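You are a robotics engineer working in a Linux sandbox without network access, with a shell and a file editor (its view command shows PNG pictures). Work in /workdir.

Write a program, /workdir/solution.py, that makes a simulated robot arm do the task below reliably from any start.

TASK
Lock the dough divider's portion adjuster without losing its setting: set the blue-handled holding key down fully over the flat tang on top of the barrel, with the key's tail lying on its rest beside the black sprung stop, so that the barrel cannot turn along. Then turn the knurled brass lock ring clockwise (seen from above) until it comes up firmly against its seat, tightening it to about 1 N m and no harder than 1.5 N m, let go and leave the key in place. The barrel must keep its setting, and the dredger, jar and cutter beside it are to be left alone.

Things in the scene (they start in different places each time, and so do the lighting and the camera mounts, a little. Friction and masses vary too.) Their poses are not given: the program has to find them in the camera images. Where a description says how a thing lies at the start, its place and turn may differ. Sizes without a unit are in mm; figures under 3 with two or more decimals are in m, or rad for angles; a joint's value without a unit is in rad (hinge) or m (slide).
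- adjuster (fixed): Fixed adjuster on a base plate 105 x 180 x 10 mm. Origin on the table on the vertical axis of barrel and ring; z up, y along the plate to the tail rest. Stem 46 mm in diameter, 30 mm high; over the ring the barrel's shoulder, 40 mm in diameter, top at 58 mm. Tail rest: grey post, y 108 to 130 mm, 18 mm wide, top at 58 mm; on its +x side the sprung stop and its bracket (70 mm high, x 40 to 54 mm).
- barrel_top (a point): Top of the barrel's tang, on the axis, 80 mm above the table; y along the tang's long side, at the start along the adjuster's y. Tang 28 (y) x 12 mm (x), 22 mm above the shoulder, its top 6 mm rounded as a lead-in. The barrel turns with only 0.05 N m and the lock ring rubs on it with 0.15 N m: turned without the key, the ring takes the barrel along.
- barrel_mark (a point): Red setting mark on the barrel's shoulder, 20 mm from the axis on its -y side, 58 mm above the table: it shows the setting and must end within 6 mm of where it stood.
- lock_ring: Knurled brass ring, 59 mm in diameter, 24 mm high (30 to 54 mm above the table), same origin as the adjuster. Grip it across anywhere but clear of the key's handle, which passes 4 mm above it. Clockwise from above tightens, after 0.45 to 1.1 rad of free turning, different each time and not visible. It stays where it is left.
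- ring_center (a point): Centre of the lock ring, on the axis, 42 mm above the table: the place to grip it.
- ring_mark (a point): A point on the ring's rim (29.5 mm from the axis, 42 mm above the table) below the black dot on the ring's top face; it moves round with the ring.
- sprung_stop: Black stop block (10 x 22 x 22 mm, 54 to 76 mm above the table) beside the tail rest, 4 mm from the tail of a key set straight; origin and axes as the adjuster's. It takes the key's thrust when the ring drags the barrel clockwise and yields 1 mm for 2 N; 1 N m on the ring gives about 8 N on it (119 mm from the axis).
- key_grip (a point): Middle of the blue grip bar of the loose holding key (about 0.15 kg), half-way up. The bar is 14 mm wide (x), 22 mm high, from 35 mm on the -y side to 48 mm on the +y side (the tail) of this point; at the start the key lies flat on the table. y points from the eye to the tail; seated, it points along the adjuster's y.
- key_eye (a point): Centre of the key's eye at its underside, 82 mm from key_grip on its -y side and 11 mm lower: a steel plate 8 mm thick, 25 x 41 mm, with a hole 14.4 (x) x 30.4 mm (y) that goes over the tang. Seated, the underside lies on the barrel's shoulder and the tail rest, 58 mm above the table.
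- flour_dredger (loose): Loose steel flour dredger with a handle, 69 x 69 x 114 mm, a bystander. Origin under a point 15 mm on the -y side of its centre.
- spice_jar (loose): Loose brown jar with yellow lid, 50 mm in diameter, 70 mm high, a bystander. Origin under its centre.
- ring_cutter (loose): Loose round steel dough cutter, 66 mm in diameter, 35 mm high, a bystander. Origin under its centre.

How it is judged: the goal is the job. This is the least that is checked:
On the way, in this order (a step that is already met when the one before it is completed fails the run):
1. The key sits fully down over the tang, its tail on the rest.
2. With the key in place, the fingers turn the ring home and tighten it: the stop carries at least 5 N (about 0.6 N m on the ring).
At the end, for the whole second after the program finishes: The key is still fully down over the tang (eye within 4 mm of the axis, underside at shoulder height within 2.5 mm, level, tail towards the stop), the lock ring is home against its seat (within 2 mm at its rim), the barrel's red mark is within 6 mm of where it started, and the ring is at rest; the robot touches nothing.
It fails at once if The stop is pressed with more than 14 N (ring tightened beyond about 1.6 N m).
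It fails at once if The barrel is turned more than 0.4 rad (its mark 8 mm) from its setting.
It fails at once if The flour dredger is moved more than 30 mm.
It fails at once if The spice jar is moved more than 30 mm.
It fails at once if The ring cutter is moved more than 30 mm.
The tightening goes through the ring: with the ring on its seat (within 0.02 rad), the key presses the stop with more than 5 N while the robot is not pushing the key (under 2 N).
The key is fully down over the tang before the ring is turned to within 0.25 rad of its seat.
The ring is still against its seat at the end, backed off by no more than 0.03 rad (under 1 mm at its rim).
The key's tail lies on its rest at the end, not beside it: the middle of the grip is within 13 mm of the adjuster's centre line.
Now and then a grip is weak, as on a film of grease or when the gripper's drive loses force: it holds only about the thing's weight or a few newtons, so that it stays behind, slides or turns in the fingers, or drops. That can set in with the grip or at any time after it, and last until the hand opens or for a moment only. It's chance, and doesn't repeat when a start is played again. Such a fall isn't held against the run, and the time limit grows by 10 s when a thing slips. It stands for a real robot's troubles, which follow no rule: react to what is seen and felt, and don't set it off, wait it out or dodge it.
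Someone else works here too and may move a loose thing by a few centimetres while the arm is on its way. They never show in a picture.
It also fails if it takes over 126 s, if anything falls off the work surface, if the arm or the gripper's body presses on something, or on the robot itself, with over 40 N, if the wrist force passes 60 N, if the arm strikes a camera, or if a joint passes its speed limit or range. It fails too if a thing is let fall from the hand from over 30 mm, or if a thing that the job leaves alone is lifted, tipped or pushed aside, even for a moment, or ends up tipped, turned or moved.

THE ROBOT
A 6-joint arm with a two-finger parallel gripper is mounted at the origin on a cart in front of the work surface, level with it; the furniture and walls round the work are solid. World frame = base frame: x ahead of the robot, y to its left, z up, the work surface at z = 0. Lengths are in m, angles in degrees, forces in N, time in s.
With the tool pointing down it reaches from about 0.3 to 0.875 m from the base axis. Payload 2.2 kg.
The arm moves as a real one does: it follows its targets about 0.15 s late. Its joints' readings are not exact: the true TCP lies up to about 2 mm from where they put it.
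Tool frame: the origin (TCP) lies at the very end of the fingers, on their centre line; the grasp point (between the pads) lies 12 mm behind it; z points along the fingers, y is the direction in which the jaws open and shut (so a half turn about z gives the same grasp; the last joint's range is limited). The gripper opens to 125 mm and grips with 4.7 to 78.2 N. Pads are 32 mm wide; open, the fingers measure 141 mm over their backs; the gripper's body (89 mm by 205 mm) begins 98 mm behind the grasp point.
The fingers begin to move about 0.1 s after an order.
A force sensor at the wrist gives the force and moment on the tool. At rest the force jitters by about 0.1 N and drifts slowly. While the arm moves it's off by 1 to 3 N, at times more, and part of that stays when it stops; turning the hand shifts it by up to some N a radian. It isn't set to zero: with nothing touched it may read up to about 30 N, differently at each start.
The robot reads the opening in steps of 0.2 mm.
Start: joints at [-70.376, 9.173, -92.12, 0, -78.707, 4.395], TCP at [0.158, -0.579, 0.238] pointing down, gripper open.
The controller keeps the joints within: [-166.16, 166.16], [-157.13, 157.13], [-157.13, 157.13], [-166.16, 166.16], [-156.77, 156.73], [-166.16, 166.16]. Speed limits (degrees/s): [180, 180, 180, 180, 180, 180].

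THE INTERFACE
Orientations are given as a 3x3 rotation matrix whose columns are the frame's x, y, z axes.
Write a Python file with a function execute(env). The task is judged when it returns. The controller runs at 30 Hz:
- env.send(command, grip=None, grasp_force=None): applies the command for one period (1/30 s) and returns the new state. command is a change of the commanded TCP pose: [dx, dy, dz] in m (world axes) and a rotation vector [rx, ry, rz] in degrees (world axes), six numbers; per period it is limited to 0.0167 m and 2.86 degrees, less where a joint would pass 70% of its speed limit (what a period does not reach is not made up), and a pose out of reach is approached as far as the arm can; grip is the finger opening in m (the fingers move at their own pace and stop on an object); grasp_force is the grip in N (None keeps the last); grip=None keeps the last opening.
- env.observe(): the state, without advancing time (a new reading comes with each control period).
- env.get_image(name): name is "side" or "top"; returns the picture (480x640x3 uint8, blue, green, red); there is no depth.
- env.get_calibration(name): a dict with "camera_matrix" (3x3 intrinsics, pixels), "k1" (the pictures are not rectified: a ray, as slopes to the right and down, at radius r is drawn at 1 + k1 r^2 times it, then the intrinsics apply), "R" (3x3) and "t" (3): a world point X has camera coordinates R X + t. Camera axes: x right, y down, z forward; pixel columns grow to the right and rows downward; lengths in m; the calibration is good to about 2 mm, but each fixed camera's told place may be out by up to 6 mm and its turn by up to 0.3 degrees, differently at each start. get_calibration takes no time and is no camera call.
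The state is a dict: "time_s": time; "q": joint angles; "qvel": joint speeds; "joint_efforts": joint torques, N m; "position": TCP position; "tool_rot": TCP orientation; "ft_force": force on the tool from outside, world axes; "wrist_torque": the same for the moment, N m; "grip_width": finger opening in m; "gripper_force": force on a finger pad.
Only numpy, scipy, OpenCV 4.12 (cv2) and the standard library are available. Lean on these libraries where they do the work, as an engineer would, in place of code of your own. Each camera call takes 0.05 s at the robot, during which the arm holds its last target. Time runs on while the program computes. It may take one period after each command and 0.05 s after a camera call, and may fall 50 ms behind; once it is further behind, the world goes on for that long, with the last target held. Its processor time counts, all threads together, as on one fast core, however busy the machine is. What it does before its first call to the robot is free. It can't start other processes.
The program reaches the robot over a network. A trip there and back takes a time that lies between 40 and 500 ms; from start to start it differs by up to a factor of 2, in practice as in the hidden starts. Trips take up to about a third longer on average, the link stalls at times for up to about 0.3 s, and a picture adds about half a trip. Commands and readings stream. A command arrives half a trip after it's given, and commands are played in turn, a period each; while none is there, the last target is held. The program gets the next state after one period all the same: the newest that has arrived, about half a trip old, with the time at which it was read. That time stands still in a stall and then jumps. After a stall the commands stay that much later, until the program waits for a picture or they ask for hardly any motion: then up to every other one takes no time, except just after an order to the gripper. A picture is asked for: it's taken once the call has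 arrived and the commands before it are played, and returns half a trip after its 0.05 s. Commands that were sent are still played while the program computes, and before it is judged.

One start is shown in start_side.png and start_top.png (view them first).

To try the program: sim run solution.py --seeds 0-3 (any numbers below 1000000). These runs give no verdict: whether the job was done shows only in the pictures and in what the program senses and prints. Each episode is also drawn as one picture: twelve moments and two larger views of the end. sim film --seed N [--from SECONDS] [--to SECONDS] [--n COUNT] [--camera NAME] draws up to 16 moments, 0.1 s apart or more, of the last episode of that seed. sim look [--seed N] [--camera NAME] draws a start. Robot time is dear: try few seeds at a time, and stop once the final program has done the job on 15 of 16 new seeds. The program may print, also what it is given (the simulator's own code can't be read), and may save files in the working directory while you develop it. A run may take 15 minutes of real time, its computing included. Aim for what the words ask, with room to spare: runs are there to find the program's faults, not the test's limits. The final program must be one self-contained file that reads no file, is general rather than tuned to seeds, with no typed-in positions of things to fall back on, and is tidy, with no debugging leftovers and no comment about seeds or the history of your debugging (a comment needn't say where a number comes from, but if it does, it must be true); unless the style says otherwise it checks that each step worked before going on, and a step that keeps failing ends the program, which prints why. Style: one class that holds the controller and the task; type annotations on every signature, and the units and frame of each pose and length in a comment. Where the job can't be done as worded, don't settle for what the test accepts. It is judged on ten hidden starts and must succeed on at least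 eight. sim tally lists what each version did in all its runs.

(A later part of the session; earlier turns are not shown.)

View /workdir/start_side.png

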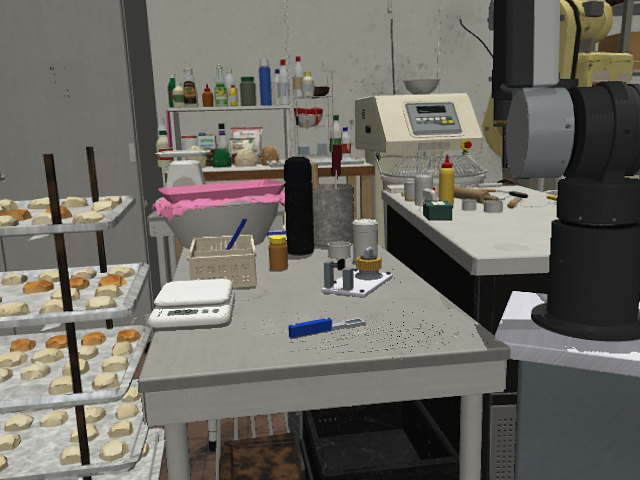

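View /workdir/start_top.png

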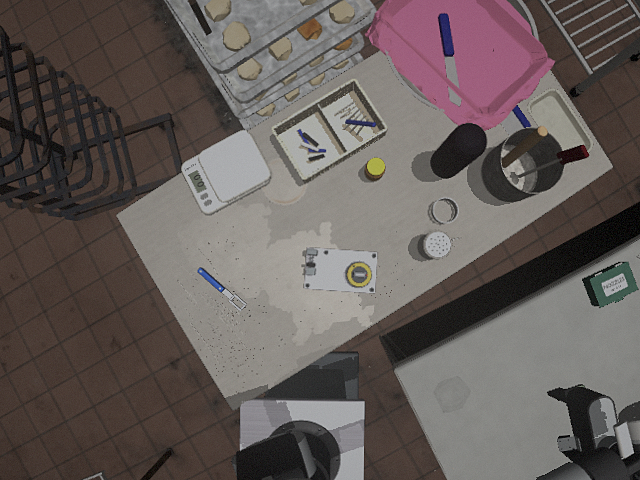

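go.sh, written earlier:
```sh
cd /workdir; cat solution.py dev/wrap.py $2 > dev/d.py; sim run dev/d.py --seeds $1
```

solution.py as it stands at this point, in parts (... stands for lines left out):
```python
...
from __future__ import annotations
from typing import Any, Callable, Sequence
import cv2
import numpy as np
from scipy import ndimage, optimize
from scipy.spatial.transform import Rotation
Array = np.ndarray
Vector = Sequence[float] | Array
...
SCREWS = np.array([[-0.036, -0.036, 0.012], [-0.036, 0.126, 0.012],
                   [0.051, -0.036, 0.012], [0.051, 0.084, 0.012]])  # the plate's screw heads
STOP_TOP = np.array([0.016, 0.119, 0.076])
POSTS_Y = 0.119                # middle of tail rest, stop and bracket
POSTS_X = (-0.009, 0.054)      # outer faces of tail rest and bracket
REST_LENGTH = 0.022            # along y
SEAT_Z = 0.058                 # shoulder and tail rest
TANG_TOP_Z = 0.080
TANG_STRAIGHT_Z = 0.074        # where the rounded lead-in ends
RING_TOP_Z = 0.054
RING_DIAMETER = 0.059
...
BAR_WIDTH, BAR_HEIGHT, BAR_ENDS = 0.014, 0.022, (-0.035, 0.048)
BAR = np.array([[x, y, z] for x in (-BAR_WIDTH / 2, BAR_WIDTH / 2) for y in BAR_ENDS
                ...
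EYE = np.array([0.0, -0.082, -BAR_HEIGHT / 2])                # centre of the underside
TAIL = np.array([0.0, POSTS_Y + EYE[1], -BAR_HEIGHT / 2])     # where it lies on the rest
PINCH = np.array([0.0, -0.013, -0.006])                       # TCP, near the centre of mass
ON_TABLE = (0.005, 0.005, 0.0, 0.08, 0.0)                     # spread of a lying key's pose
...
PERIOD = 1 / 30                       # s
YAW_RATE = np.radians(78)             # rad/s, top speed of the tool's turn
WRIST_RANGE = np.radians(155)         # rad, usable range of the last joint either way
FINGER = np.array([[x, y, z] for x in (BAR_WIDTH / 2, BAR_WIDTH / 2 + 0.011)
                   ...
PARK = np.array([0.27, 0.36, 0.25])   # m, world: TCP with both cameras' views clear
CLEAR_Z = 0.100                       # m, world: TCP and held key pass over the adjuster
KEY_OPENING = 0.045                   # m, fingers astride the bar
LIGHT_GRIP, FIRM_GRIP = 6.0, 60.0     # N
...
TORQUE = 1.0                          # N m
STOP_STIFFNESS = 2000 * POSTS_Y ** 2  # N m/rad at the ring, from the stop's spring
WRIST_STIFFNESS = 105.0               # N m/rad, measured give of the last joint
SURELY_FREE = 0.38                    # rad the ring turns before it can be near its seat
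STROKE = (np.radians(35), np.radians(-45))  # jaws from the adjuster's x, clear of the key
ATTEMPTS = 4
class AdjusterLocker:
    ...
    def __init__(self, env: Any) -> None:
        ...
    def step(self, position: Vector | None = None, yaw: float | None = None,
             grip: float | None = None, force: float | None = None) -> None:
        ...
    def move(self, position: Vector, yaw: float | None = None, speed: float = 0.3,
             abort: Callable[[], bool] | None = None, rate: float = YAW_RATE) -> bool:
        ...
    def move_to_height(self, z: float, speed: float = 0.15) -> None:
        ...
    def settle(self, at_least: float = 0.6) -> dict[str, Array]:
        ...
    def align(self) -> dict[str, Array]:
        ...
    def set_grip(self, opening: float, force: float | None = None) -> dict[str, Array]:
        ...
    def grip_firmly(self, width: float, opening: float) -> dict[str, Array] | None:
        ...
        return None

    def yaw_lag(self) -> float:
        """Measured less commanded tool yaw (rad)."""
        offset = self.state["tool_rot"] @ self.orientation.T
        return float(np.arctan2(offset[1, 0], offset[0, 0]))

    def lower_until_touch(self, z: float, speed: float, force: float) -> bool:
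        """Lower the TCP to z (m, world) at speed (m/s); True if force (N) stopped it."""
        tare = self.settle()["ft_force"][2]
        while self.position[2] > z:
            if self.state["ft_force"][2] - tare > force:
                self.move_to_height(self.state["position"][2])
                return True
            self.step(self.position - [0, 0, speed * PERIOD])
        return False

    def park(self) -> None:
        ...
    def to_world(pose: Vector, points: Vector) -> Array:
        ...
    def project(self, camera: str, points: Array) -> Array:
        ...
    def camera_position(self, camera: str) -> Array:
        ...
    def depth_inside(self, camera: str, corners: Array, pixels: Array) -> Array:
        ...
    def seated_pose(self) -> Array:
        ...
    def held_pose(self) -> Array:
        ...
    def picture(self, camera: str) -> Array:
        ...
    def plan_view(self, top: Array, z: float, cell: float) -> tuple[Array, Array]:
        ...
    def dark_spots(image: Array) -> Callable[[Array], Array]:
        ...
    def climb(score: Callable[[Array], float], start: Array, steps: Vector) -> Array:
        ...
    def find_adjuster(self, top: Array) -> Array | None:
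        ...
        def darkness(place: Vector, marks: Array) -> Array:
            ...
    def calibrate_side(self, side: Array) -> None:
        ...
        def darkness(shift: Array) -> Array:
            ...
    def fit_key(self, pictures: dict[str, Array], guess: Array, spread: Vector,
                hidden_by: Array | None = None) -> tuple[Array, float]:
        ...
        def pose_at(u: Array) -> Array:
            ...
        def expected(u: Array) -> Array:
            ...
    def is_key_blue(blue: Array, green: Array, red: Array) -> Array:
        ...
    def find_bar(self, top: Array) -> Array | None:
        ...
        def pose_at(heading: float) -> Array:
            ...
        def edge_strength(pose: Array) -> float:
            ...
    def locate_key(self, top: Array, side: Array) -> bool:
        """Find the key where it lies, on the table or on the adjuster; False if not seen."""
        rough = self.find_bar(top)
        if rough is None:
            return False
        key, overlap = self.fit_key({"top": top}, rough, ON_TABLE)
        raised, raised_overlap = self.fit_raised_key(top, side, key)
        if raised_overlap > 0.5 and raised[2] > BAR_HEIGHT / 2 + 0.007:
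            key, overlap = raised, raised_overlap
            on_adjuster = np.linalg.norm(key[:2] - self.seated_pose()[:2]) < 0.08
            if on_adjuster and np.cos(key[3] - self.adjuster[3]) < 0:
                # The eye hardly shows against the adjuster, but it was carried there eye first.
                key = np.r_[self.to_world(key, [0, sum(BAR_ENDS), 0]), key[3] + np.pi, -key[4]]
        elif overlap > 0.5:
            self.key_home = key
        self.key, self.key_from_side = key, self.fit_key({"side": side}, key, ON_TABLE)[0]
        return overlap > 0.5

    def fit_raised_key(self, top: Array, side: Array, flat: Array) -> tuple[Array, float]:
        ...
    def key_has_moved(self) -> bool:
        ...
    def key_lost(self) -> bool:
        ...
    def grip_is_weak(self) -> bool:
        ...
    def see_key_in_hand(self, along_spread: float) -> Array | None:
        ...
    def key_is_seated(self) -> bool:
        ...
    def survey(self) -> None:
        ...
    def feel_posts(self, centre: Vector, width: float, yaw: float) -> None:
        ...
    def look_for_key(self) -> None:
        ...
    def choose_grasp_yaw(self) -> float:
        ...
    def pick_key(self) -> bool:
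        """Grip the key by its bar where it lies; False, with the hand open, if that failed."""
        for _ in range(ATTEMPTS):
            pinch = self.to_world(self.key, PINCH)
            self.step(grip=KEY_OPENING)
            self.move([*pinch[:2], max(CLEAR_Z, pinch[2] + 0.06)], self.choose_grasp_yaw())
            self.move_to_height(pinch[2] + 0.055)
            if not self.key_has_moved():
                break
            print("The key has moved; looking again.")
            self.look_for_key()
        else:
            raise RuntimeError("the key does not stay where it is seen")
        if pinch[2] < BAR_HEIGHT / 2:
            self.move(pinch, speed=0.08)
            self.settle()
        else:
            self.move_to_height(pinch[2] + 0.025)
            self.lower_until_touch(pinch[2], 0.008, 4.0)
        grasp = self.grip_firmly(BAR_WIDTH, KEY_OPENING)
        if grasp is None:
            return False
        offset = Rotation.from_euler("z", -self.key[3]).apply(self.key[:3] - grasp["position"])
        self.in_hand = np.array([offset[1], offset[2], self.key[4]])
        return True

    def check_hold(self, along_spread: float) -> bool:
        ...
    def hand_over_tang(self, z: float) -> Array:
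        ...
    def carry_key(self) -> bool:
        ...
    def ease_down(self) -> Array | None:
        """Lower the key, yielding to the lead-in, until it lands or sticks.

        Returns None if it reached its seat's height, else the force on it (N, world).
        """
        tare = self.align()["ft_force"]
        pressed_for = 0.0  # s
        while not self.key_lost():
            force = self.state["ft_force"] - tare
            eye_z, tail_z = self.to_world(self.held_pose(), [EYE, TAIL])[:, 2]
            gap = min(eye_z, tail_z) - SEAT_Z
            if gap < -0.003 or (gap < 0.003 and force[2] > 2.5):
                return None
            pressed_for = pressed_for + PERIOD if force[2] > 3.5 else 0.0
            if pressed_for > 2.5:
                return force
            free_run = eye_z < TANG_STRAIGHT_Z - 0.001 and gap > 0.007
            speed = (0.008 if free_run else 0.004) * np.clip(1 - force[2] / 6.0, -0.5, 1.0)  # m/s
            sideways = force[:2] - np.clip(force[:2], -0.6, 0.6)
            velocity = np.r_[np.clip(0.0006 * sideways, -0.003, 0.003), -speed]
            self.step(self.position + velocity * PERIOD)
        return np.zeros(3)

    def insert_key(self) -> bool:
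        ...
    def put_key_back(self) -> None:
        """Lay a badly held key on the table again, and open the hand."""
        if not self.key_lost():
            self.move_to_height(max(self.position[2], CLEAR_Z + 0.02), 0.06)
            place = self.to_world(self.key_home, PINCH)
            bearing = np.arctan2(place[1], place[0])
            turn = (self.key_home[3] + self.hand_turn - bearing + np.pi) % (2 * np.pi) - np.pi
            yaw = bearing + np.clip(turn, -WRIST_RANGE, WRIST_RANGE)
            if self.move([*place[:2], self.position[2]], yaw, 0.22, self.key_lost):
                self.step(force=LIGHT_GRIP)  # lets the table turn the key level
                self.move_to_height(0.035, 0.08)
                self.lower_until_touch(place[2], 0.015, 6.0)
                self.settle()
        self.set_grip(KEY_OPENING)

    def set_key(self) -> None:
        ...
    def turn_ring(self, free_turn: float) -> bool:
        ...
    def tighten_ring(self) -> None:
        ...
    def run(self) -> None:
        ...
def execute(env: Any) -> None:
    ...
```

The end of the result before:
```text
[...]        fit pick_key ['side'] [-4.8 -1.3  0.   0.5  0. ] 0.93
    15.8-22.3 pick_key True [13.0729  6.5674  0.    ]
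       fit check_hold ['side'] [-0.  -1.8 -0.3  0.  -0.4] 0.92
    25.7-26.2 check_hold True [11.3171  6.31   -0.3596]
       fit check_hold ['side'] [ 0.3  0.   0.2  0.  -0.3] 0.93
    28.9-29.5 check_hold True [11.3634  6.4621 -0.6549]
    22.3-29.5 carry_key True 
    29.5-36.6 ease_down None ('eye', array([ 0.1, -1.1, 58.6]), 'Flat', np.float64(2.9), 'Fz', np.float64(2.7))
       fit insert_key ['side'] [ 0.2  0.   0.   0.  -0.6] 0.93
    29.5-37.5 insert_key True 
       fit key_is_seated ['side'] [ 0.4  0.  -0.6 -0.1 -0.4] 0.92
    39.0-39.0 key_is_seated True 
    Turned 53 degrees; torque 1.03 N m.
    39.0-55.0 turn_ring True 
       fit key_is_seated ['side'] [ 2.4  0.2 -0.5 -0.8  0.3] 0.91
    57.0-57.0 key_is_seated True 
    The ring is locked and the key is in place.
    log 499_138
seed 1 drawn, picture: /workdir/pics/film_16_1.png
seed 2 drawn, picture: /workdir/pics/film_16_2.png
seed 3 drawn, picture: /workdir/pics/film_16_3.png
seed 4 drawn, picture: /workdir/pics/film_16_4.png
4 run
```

```bash
cd /workdir; cat > dev/fin.py <<'E'
import pickle,numpy as np,cv2,sys
sys.path.insert(0,'/workdir'); import solution as S
rows=[]
for n in sys.argv[1:]:
    log,pics,fits,cams,adj=pickle.load(open(f'data/r_{n}.pkl','rb'))
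    L=S.AdjusterLocker.__new__(S.AdjusterLocker); L.cameras=cams
    X,Y=np.meshgrid(np.arange(-.04,.06,.0004),np.arange(.14,-.04,-.0004)); P=L.to_world(adj,np.c_[X.ravel(),Y.ravel(),X.ravel()*0+.062]).reshape(*X.shape,3)
    uv=L.project('top',P).astype('f4'); tops=[p for t,c,p in pics if c=='top']
    r=[cv2.remap(t,uv,None,cv2.INTER_CUBIC) for t in (tops[0],tops[-1])]
    for tag,im,pts in [f for f in fits if f[0] in('check_hold','insert_key','key_is_seated')][-5:]:
        c=(pts.mean(0)-[25,35]).astype(int); z=cv2.resize(im[c[1]:c[1]+75,c[0]:c[0]+65],None,fx=6,fy=6,interpolation=cv2.INTER_CUBIC)
        cv2.polylines(z,[cv2.convexHull(((pts-c+.5)*6).astype('i4'))],True,(0,255,0)); r.append(z)
    r=np.hstack([x[:450] for x in r]); rows.append(np.pad(r,((0,0),(0,2460-r.shape[1]),(0,0))))
cv2.imwrite('pics/m.png',np.vstack(rows))
E
python3 dev/fin.py 553_207 547_83 538_204 499_138
```

View /workdir/pics/m.png

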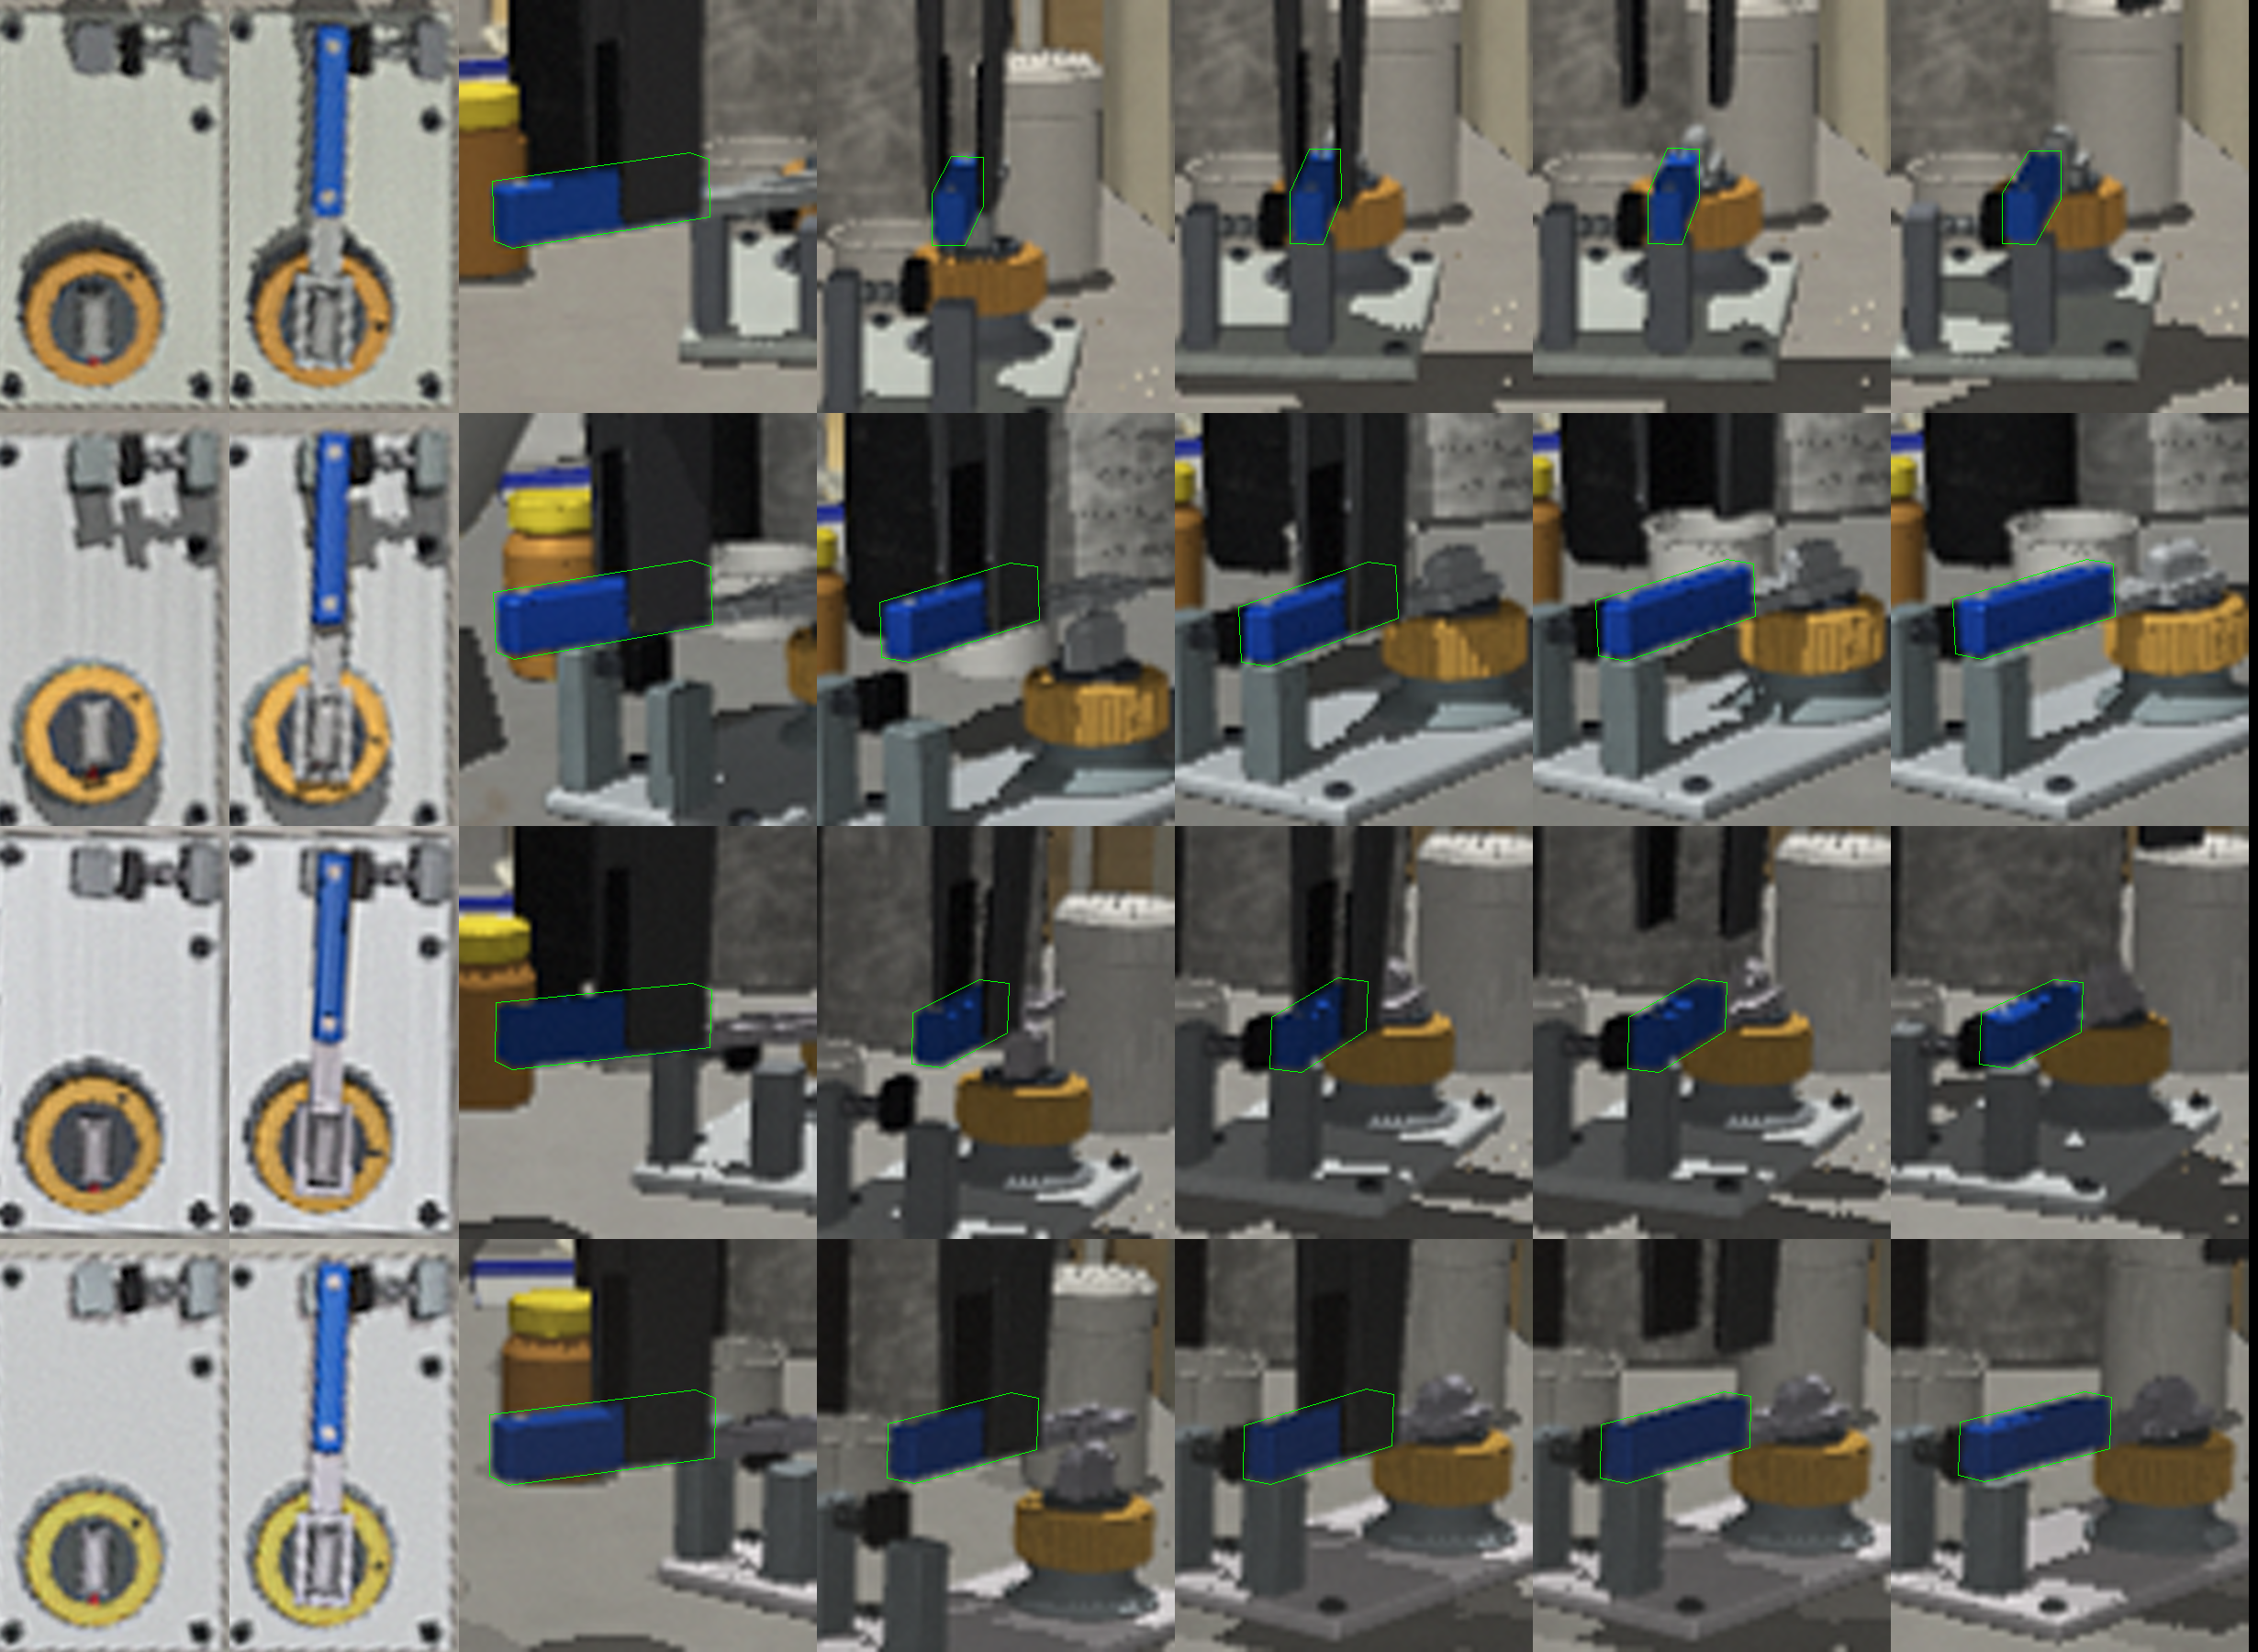

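```bash
cd /workdir; python3 - <<'E'
s=open('solution.py').read()
def rep(a,b):
    global s
    assert s.count(a)==1,a
    s=s.replace(a,b)
a=s.index("    def lower_until_touch"); b=s.index("    def park")
s=s[:a]+'''    def lower_until_touch(self, z: float, force: float) -> bool:
        """Lower the TCP gently to z (m, world); True if a force (N) from below stopped it."""
        tare = self.settle(0.4)["ft_force"][2]
        while self.position[2] > z:
            if self.state["ft_force"][2] - tare > force:
                self.move_to_height(self.state["position"][2])
                return True
            # Leading the measured height by 3.5 mm at most bounds the force, whatever the delay.
            lowest = max(z, self.state["position"][2] - 0.0035, self.position[2] - 0.015 * PERIOD)
            self.step([*self.position[:2], min(lowest, self.position[2])])
        touched = self.settle(0.4)["ft_force"][2] - tare > force
        return bool(touched)

'''+s[b:]
rep("""        if pinch[2] < BAR_HEIGHT / 2:
            self.move(pinch, speed=0.08)
            self.settle()
        else:
            self.move_to_height(pinch[2] + 0.025)
            self.lower_until_touch(pinch[2], 0.008, 4.0)
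""","""        self.move_to_height(pinch[2] + BAR_HEIGHT, 0.08)
        if self.lower_until_touch(pinch[2], 5.0) and self.position[2] > pinch[2] + 0.008:
            print("A finger came down on something.")
            return False
""")
rep("""                self.lower_until_touch(place[2], 0.015, 6.0)
                self.settle()
""","""                self.lower_until_touch(place[2], 6.0)
""")
rep("(gap < 0.003 and force[2] > 2.5)","(gap < 0.006 and force[2] > 2.5)")
rep("BAR_HEIGHT / 2 + 0.007","BAR_HEIGHT / 2 + 0.008")
open('solution.py','w').write(s)
E
cat > dev/injA.py <<'E'

_step=Dev.step
def _s(s,*a,**k):
    mode=int(s.adjuster[0]*1e5)%1 if False else MODE
    if not getattr(s,'done',0) and s.tag=='carry_key' and s.position[2]>.099:
        d=np.linalg.norm(s.position[:2]-s.hand_over_tang(.1)[:2])
        if (mode=='table' and np.linalg.norm(s.position[:2]-s.key[:2])>.05) or (mode=='adj' and d<DIST):
            s.done=1; print('INJECT drop',s.state['time_s']); k['grip']=.018; s.cnt=10
    if getattr(s,'cnt',0):
        s.cnt-=1
        if s.cnt==0: k['grip']=0
    _step(s,*a,**k)
Dev.step=_s
E
(echo "MODE='table'"; cat dev/injA.py) > dev/i1.py; (echo "MODE='adj';DIST=.012"; cat dev/injA.py) > dev/i2.py
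cat > dev/i3.py <<'E'

# first hold is declared bad; insertion is 4 mm off; first ring stroke has a greasy grip
_ch=Dev.check_hold
def _c(s,a):
    r=_ch(s,a)
    if not getattr(s,'c1',0): s.c1=1; return False
    if a>.001: s.in_hand[0]+=.004
    return r
Dev.check_hold=_c
_gf=Dev.grip_firmly
def _g(s,w,o):
    r=_gf(s,w,o)
    if w>.05 and not getattr(s,'c2',0): s.c2=1; s.step(force=4.7); s.grip_is_weak=lambda:False
    return r
Dev.grip_firmly=_g
E
sh dev/go.sh 5 dev/i1.py | grep -v "'top', 'side'"; sh dev/go.sh 6 dev/i2.py;  sh dev/go.sh 7 dev/i3.py | grep -v "'top', 'side'"
```

```text
seed 5: ran (88.31 s, 0.39 s of it while the program computed)
  peaks (forces smoothed over 0.04 s; joint_speed as a share of its limit): {'wrist_N': 13.12, 'joint_speed': 0.51}
  printed:
    0.0-10.2 feel_posts None [ 1.6972 -0.2235]
    10.2-15.7 feel_posts None [-0.1318 -1.0038]
       fit survey ['top'] [ 2.5 -1.1  0.  -0.1  0. ] 0.82
       fit survey ['side'] [-0.9  2.6  0.  -0.2  0. ] 0.92
    0.0-15.7 survey None (array([ 0.4374, -0.0613,  0.    , -0.1315,  0.    ]), array([0.4019, 0.2716, 0.011 , 2.1983, 0.    ]))
       fit pick_key ['side'] [-0.4  2.6  0.   0.4  0. ] 0.93
    15.7-24.2 pick_key True [12.8077  6.2396  0.    ]
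    INJECT drop 26.9417
    24.2-27.7 carry_key False 
    The key slipped or would not go on; taking it anew.
    27.7-28.6 put_key_back None 
       fit key_is_seated ['side'] [0. 0. 0. 0. 0.] 0.0
    29.0-29.0 key_is_seated False 
       fit look_for_key ['top'] [1.5 1.3 0.  0.8 0. ] 0.81
       fit look_for_key ['side'] [-2.3  0.1  0.  -0.   0. ] 0.93
    29.0-31.7 look_for_key None 
       fit pick_key ['side'] [-2.2  0.4  0.   0.4  0. ] 0.92
    The grip is weak; taking it anew.
    31.7-43.9 pick_key True [13.0221  6.2443  0.    ]
       fit check_hold ['side'] [ 0.  -0.7  0.3  0.   0.2] 0.92
    47.8-48.3 check_hold True [12.276   6.5268  0.1733]
       fit check_hold ['side'] [ 0.3  0.   0.2  0.  -0.9] 0.91
    50.2-50.7 check_hold True [12.2974  6.7371 -0.7456]
    43.9-50.7 carry_key True 
    50.7-58.2 ease_down None ('eye', array([ 0.3, -2.8, 59.5]), 'Flat', np.float64(5.3), 'Fz', np.float64(4.0))
       fit insert_key ['side'] [ 0.4  0.   0.1  0.  -0.9] 0.92
    50.7-59.1 insert_key True 
       fit key_is_seated ['side'] [-0.1 -0.1  0.7 -0.1 -0.8] 0.91
    60.7-60.7 key_is_seated True 
    Turned 74 degrees; torque 1.01 N m.
    60.7-80.5 turn_ring True 
       fit key_is_seated ['side'] [ 2.   0.1  0.4 -1.3 -0.3] 0.91
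    82.3-82.3 key_is_seated True 
    The ring is locked and the key is in place.
    log 437_61
seed 5 drawn, picture: /workdir/pics/film_17_5.png
1 run
seed 6: stopped at 85.53 s: the program stopped with an error, or used up its computing time (85.53 s, 1.02 s of it while the program computed)
  peaks (forces smoothed over 0.04 s; joint_speed as a share of its limit): {'wrist_N': 7.92, 'joint_speed': 0.54}
  printed:
    Traceback (most recent call last):
      File "/workdir/dev/d.py", line 746, in execute
        _pk.dump((d.log,d.pics,d.fits,d.cameras,d.adjuster),open(f'/workdir/data/r_{n}.pkl','wb'))
        ~~~~~~~~^^^^^^^^^^^^^^^^^^^^^^^^^^^^^^^^^^^^^^^^^^^^^^^^^^^^^^^^^^^^^^^^^^^^^^^^^^^^^^^^^^
    OSError: [Errno 27] File too large
    0.0-9.4 feel_posts None [ 0.7073 -0.0519]
    9.4-14.9 feel_posts None [0.1737 2.3816]
       fit survey ['top'] [ 0.7 -0.9  0.  -0.2  0. ] 0.81
       fit survey ['top', 'side'] [-0.   0.7  0.7  0.  -0.5] 0.89
       fit survey ['top', 'side'] [  0.9  -0.9 -14.3   0.   -0.5] 0.89
       fit survey ['side'] [-2.2  1.5  0.  -0.6  0. ] 0.92
    0.0-14.9 survey None (array([ 0.4431, -0.1769,  0.    , -0.0726,  0.    ]), array([0.5274, 0.096 , 0.011 , 2.2817, 0.    ]))
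       fit pick_key ['side'] [-1.4  1.3  0.  -1.7  0. ] 0.93
    14.9-23.1 pick_key True [12.8929  6.2715  0.    ]
       fit check_hold ['side'] [ 0.  -0.8  1.3  0.  -0.1] 0.93
    28.4-28.9 check_hold True [12.0591  7.613  -0.0723]
    INJECT drop 29.6
       fit check_hold ['side'] [0. 0. 0. 0. 0.] 0.0
    30.8-31.3 check_hold False [12.0591  7.613  -0.0723]
    23.1-31.3 carry_key False 
    The key slipped or would not go on; taking it anew.
    31.3-32.1 put_key_back None 
       fit key_is_seated ['side'] [0. 0. 0. 0. 0.] 0.0
    32.5-32.5 key_is_seated False 
       fit look_for_key ['top'] [0.3 0.3 0.  0.2 0. ] 0.83
       fit look_for_key ['top', 'side'] [-0.6  0.9 -3.7 -5.7 -4. ] 0.67
       fit look_for_key ['top', 'side'] [  0.1  -0.7 -18.9  -5.7  -3.6] 0.67
       fit look_for_key ['side'] [-12.1  -3.6   0.   -1.9   0. ] 0.87
    32.5-36.2 look_for_key None 
       fit pick_key ['side'] [-12.5  -3.4   0.   -2.9   0. ] 0.87
    The fingers closed to 21.9 mm, not 14 mm.
    36.2-47.2 pick_key False [12.0591  7.613  -0.0723]
       fit key_is_seated ['side'] [0. 0. 0. 0. 0.] 0.0
    48.4-48.4 key_is_seated False 
       fit look_for_key ['top'] [0.5 0.4 0.  0.4 0. ] 0.83
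       fit look_for_key ['top', 'side'] [-0.4  0.6 -3.8 -5.3 -3.7] 0.67
       fit look_for_key ['top', 'side'] [  0.3  -1.3 -19.3  -4.8  -2.4] 0.67
       fit look_for_key ['side'] [-12.1  -3.7   0.   -2.    0. ] 0.87
    48.4-51.8 look_for_key None 
       fit pick_key ['side'] [-12.6  -3.6   0.   -3.    0. ] 0.87
    The fingers closed to 21.9 mm, not 14 mm.
    51.8-62.5 pick_key False [12.0591  7.613  -0.0723]
       fit key_is_seated ['side'] [0. 0. 0. 0. 0.] 0.0
    63.6-63.6 key_is_seated False 
       fit look_for_key ['top'] [0.5 0.6 0.  0.2 0. ] 0.83
       fit look_for_key ['top', 'side'] [-0.3  0.3 -3.8 -5.  -3.7] 0.67
       fit look_for_key ['top', 'side'] [  0.4  -1.4 -19.2  -4.8  -2.8] 0.67
       fit look_for_key ['side'] [-12.1  -3.8   0.   -1.9   0. ] 0.87
    63.6-67.2 look_for_key None 
       fit pick_key ['side'] [-12.5  -3.7   0.   -2.6   0. ] 0.87
    The fingers closed to 21.9 mm, not 14 mm.
    67.2-77.8 pick_key False [12.0591  7.613  -0.0723]
       fit key_is_seated ['side'] [0. 0. 0. 0. 0.] 0.0
    78.9-78.9 key_is_seated False 
       fit look_for_key ['top'] [ 0.6 -0.1  0.   0.3  0. ] 0.83
       fit look_for_key ['top', 'side'] [-0.2  0.4 -3.8 -5.1 -3.7] 0.67
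       fit look_for_key ['top', 'side'] [  0.4  -1.3 -19.1  -4.9  -3. ] 0.68
       fit look_for_key ['side'] [-12.1  -3.7   0.   -1.8   0. ] 0.87
    78.9-82.4 look_for_key None 
    Stopped the key could not be seated
    log 443_176
seed 6 drawn, picture: /workdir/pics/film_18_6.png
1 run
seed 7: ran (100.64 s, 0.58 s of it while the program computed)
  peaks (forces smoothed over 0.04 s; joint_speed as a share of its limit): {'wrist_N': 6.69, 'joint_speed': 0.48}
  printed:
    0.0-9.4 feel_posts None [-0.3503  0.0569]
    9.4-15.1 feel_posts None [-0.0988 -0.6154]
       fit survey ['top'] [ 1.   0.4  0.  -0.1  0. ] 0.81
       fit survey ['side'] [ 0.5  0.4  0.  -0.8  0. ] 0.92
    0.0-15.1 survey None (array([ 0.4658, -0.1328,  0.    , -0.159 ,  0.    ]), array([0.4206, 0.0927, 0.011 , 1.3616, 0.    ]))
       fit pick_key ['side'] [1.6 1.2 0.  0.  0. ] 0.92
    15.1-22.6 pick_key True [12.8541  6.1885  0.    ]
       fit check_hold ['side'] [ 0.  -0.1 -0.   0.  -0. ] 0.93
    26.9-27.3 check_hold True [12.7197  6.1531 -0.0323]
    22.6-27.3 carry_key False 
    The key slipped or would not go on; taking it anew.
    27.3-37.1 put_key_back None 
       fit key_is_seated ['side'] [0. 0. 0. 0. 0.] 0.0
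    38.2-38.2 key_is_seated False 
       fit look_for_key ['top'] [ 1.   0.4  0.  -0.2  0. ] 0.81
       fit look_for_key ['side'] [ 0.5  0.5  0.  -0.9  0. ] 0.92
    38.2-41.4 look_for_key None 
       fit pick_key ['side'] [1.4 1.2 0.  0.  0. ] 0.92
    41.4-51.3 pick_key True [12.8647  6.1816  0.    ]
       fit check_hold ['side'] [ 0.  -0.1  0.   0.  -0.1] 0.93
    55.6-56.0 check_hold True [12.7723  6.1992 -0.0637]
       fit check_hold ['side'] [-1.8 -0.3  0.6  0.   0.2] 0.92
    57.7-58.2 check_hold True [16.4893  6.7685  0.1728]
    51.3-58.2 carry_key True 
    58.2-65.3 ease_down None ('eye', array([-0.1, -0.1, 59.3]), 'Flat', np.float64(1.2), 'Fz', np.float64(4.5))
       fit insert_key ['side'] [ 1.   0.1  0.   0.  -1.2] 0.92
    58.2-66.2 insert_key True 
       fit key_is_seated ['side'] [-0.2 -0.  -0.3 -0.2 -0.6] 0.92
    67.6-67.6 key_is_seated True 
    Turned 67 degrees; torque 0.35 N m.
    67.6-84.4 turn_ring False 
    The ring is not tight yet; taking a new grip.
    Turned 5 degrees; torque 1.12 N m.
    84.4-92.9 turn_ring True 
       fit key_is_seated ['side'] [ 2.8  0.2 -0.  -1.6 -0.5] 0.91
    94.6-94.6 key_is_seated True 
    The ring is locked and the key is in place.
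    log 465_132
seed 7 drawn, picture: /workdir/pics/film_19_7.png
1 run
```

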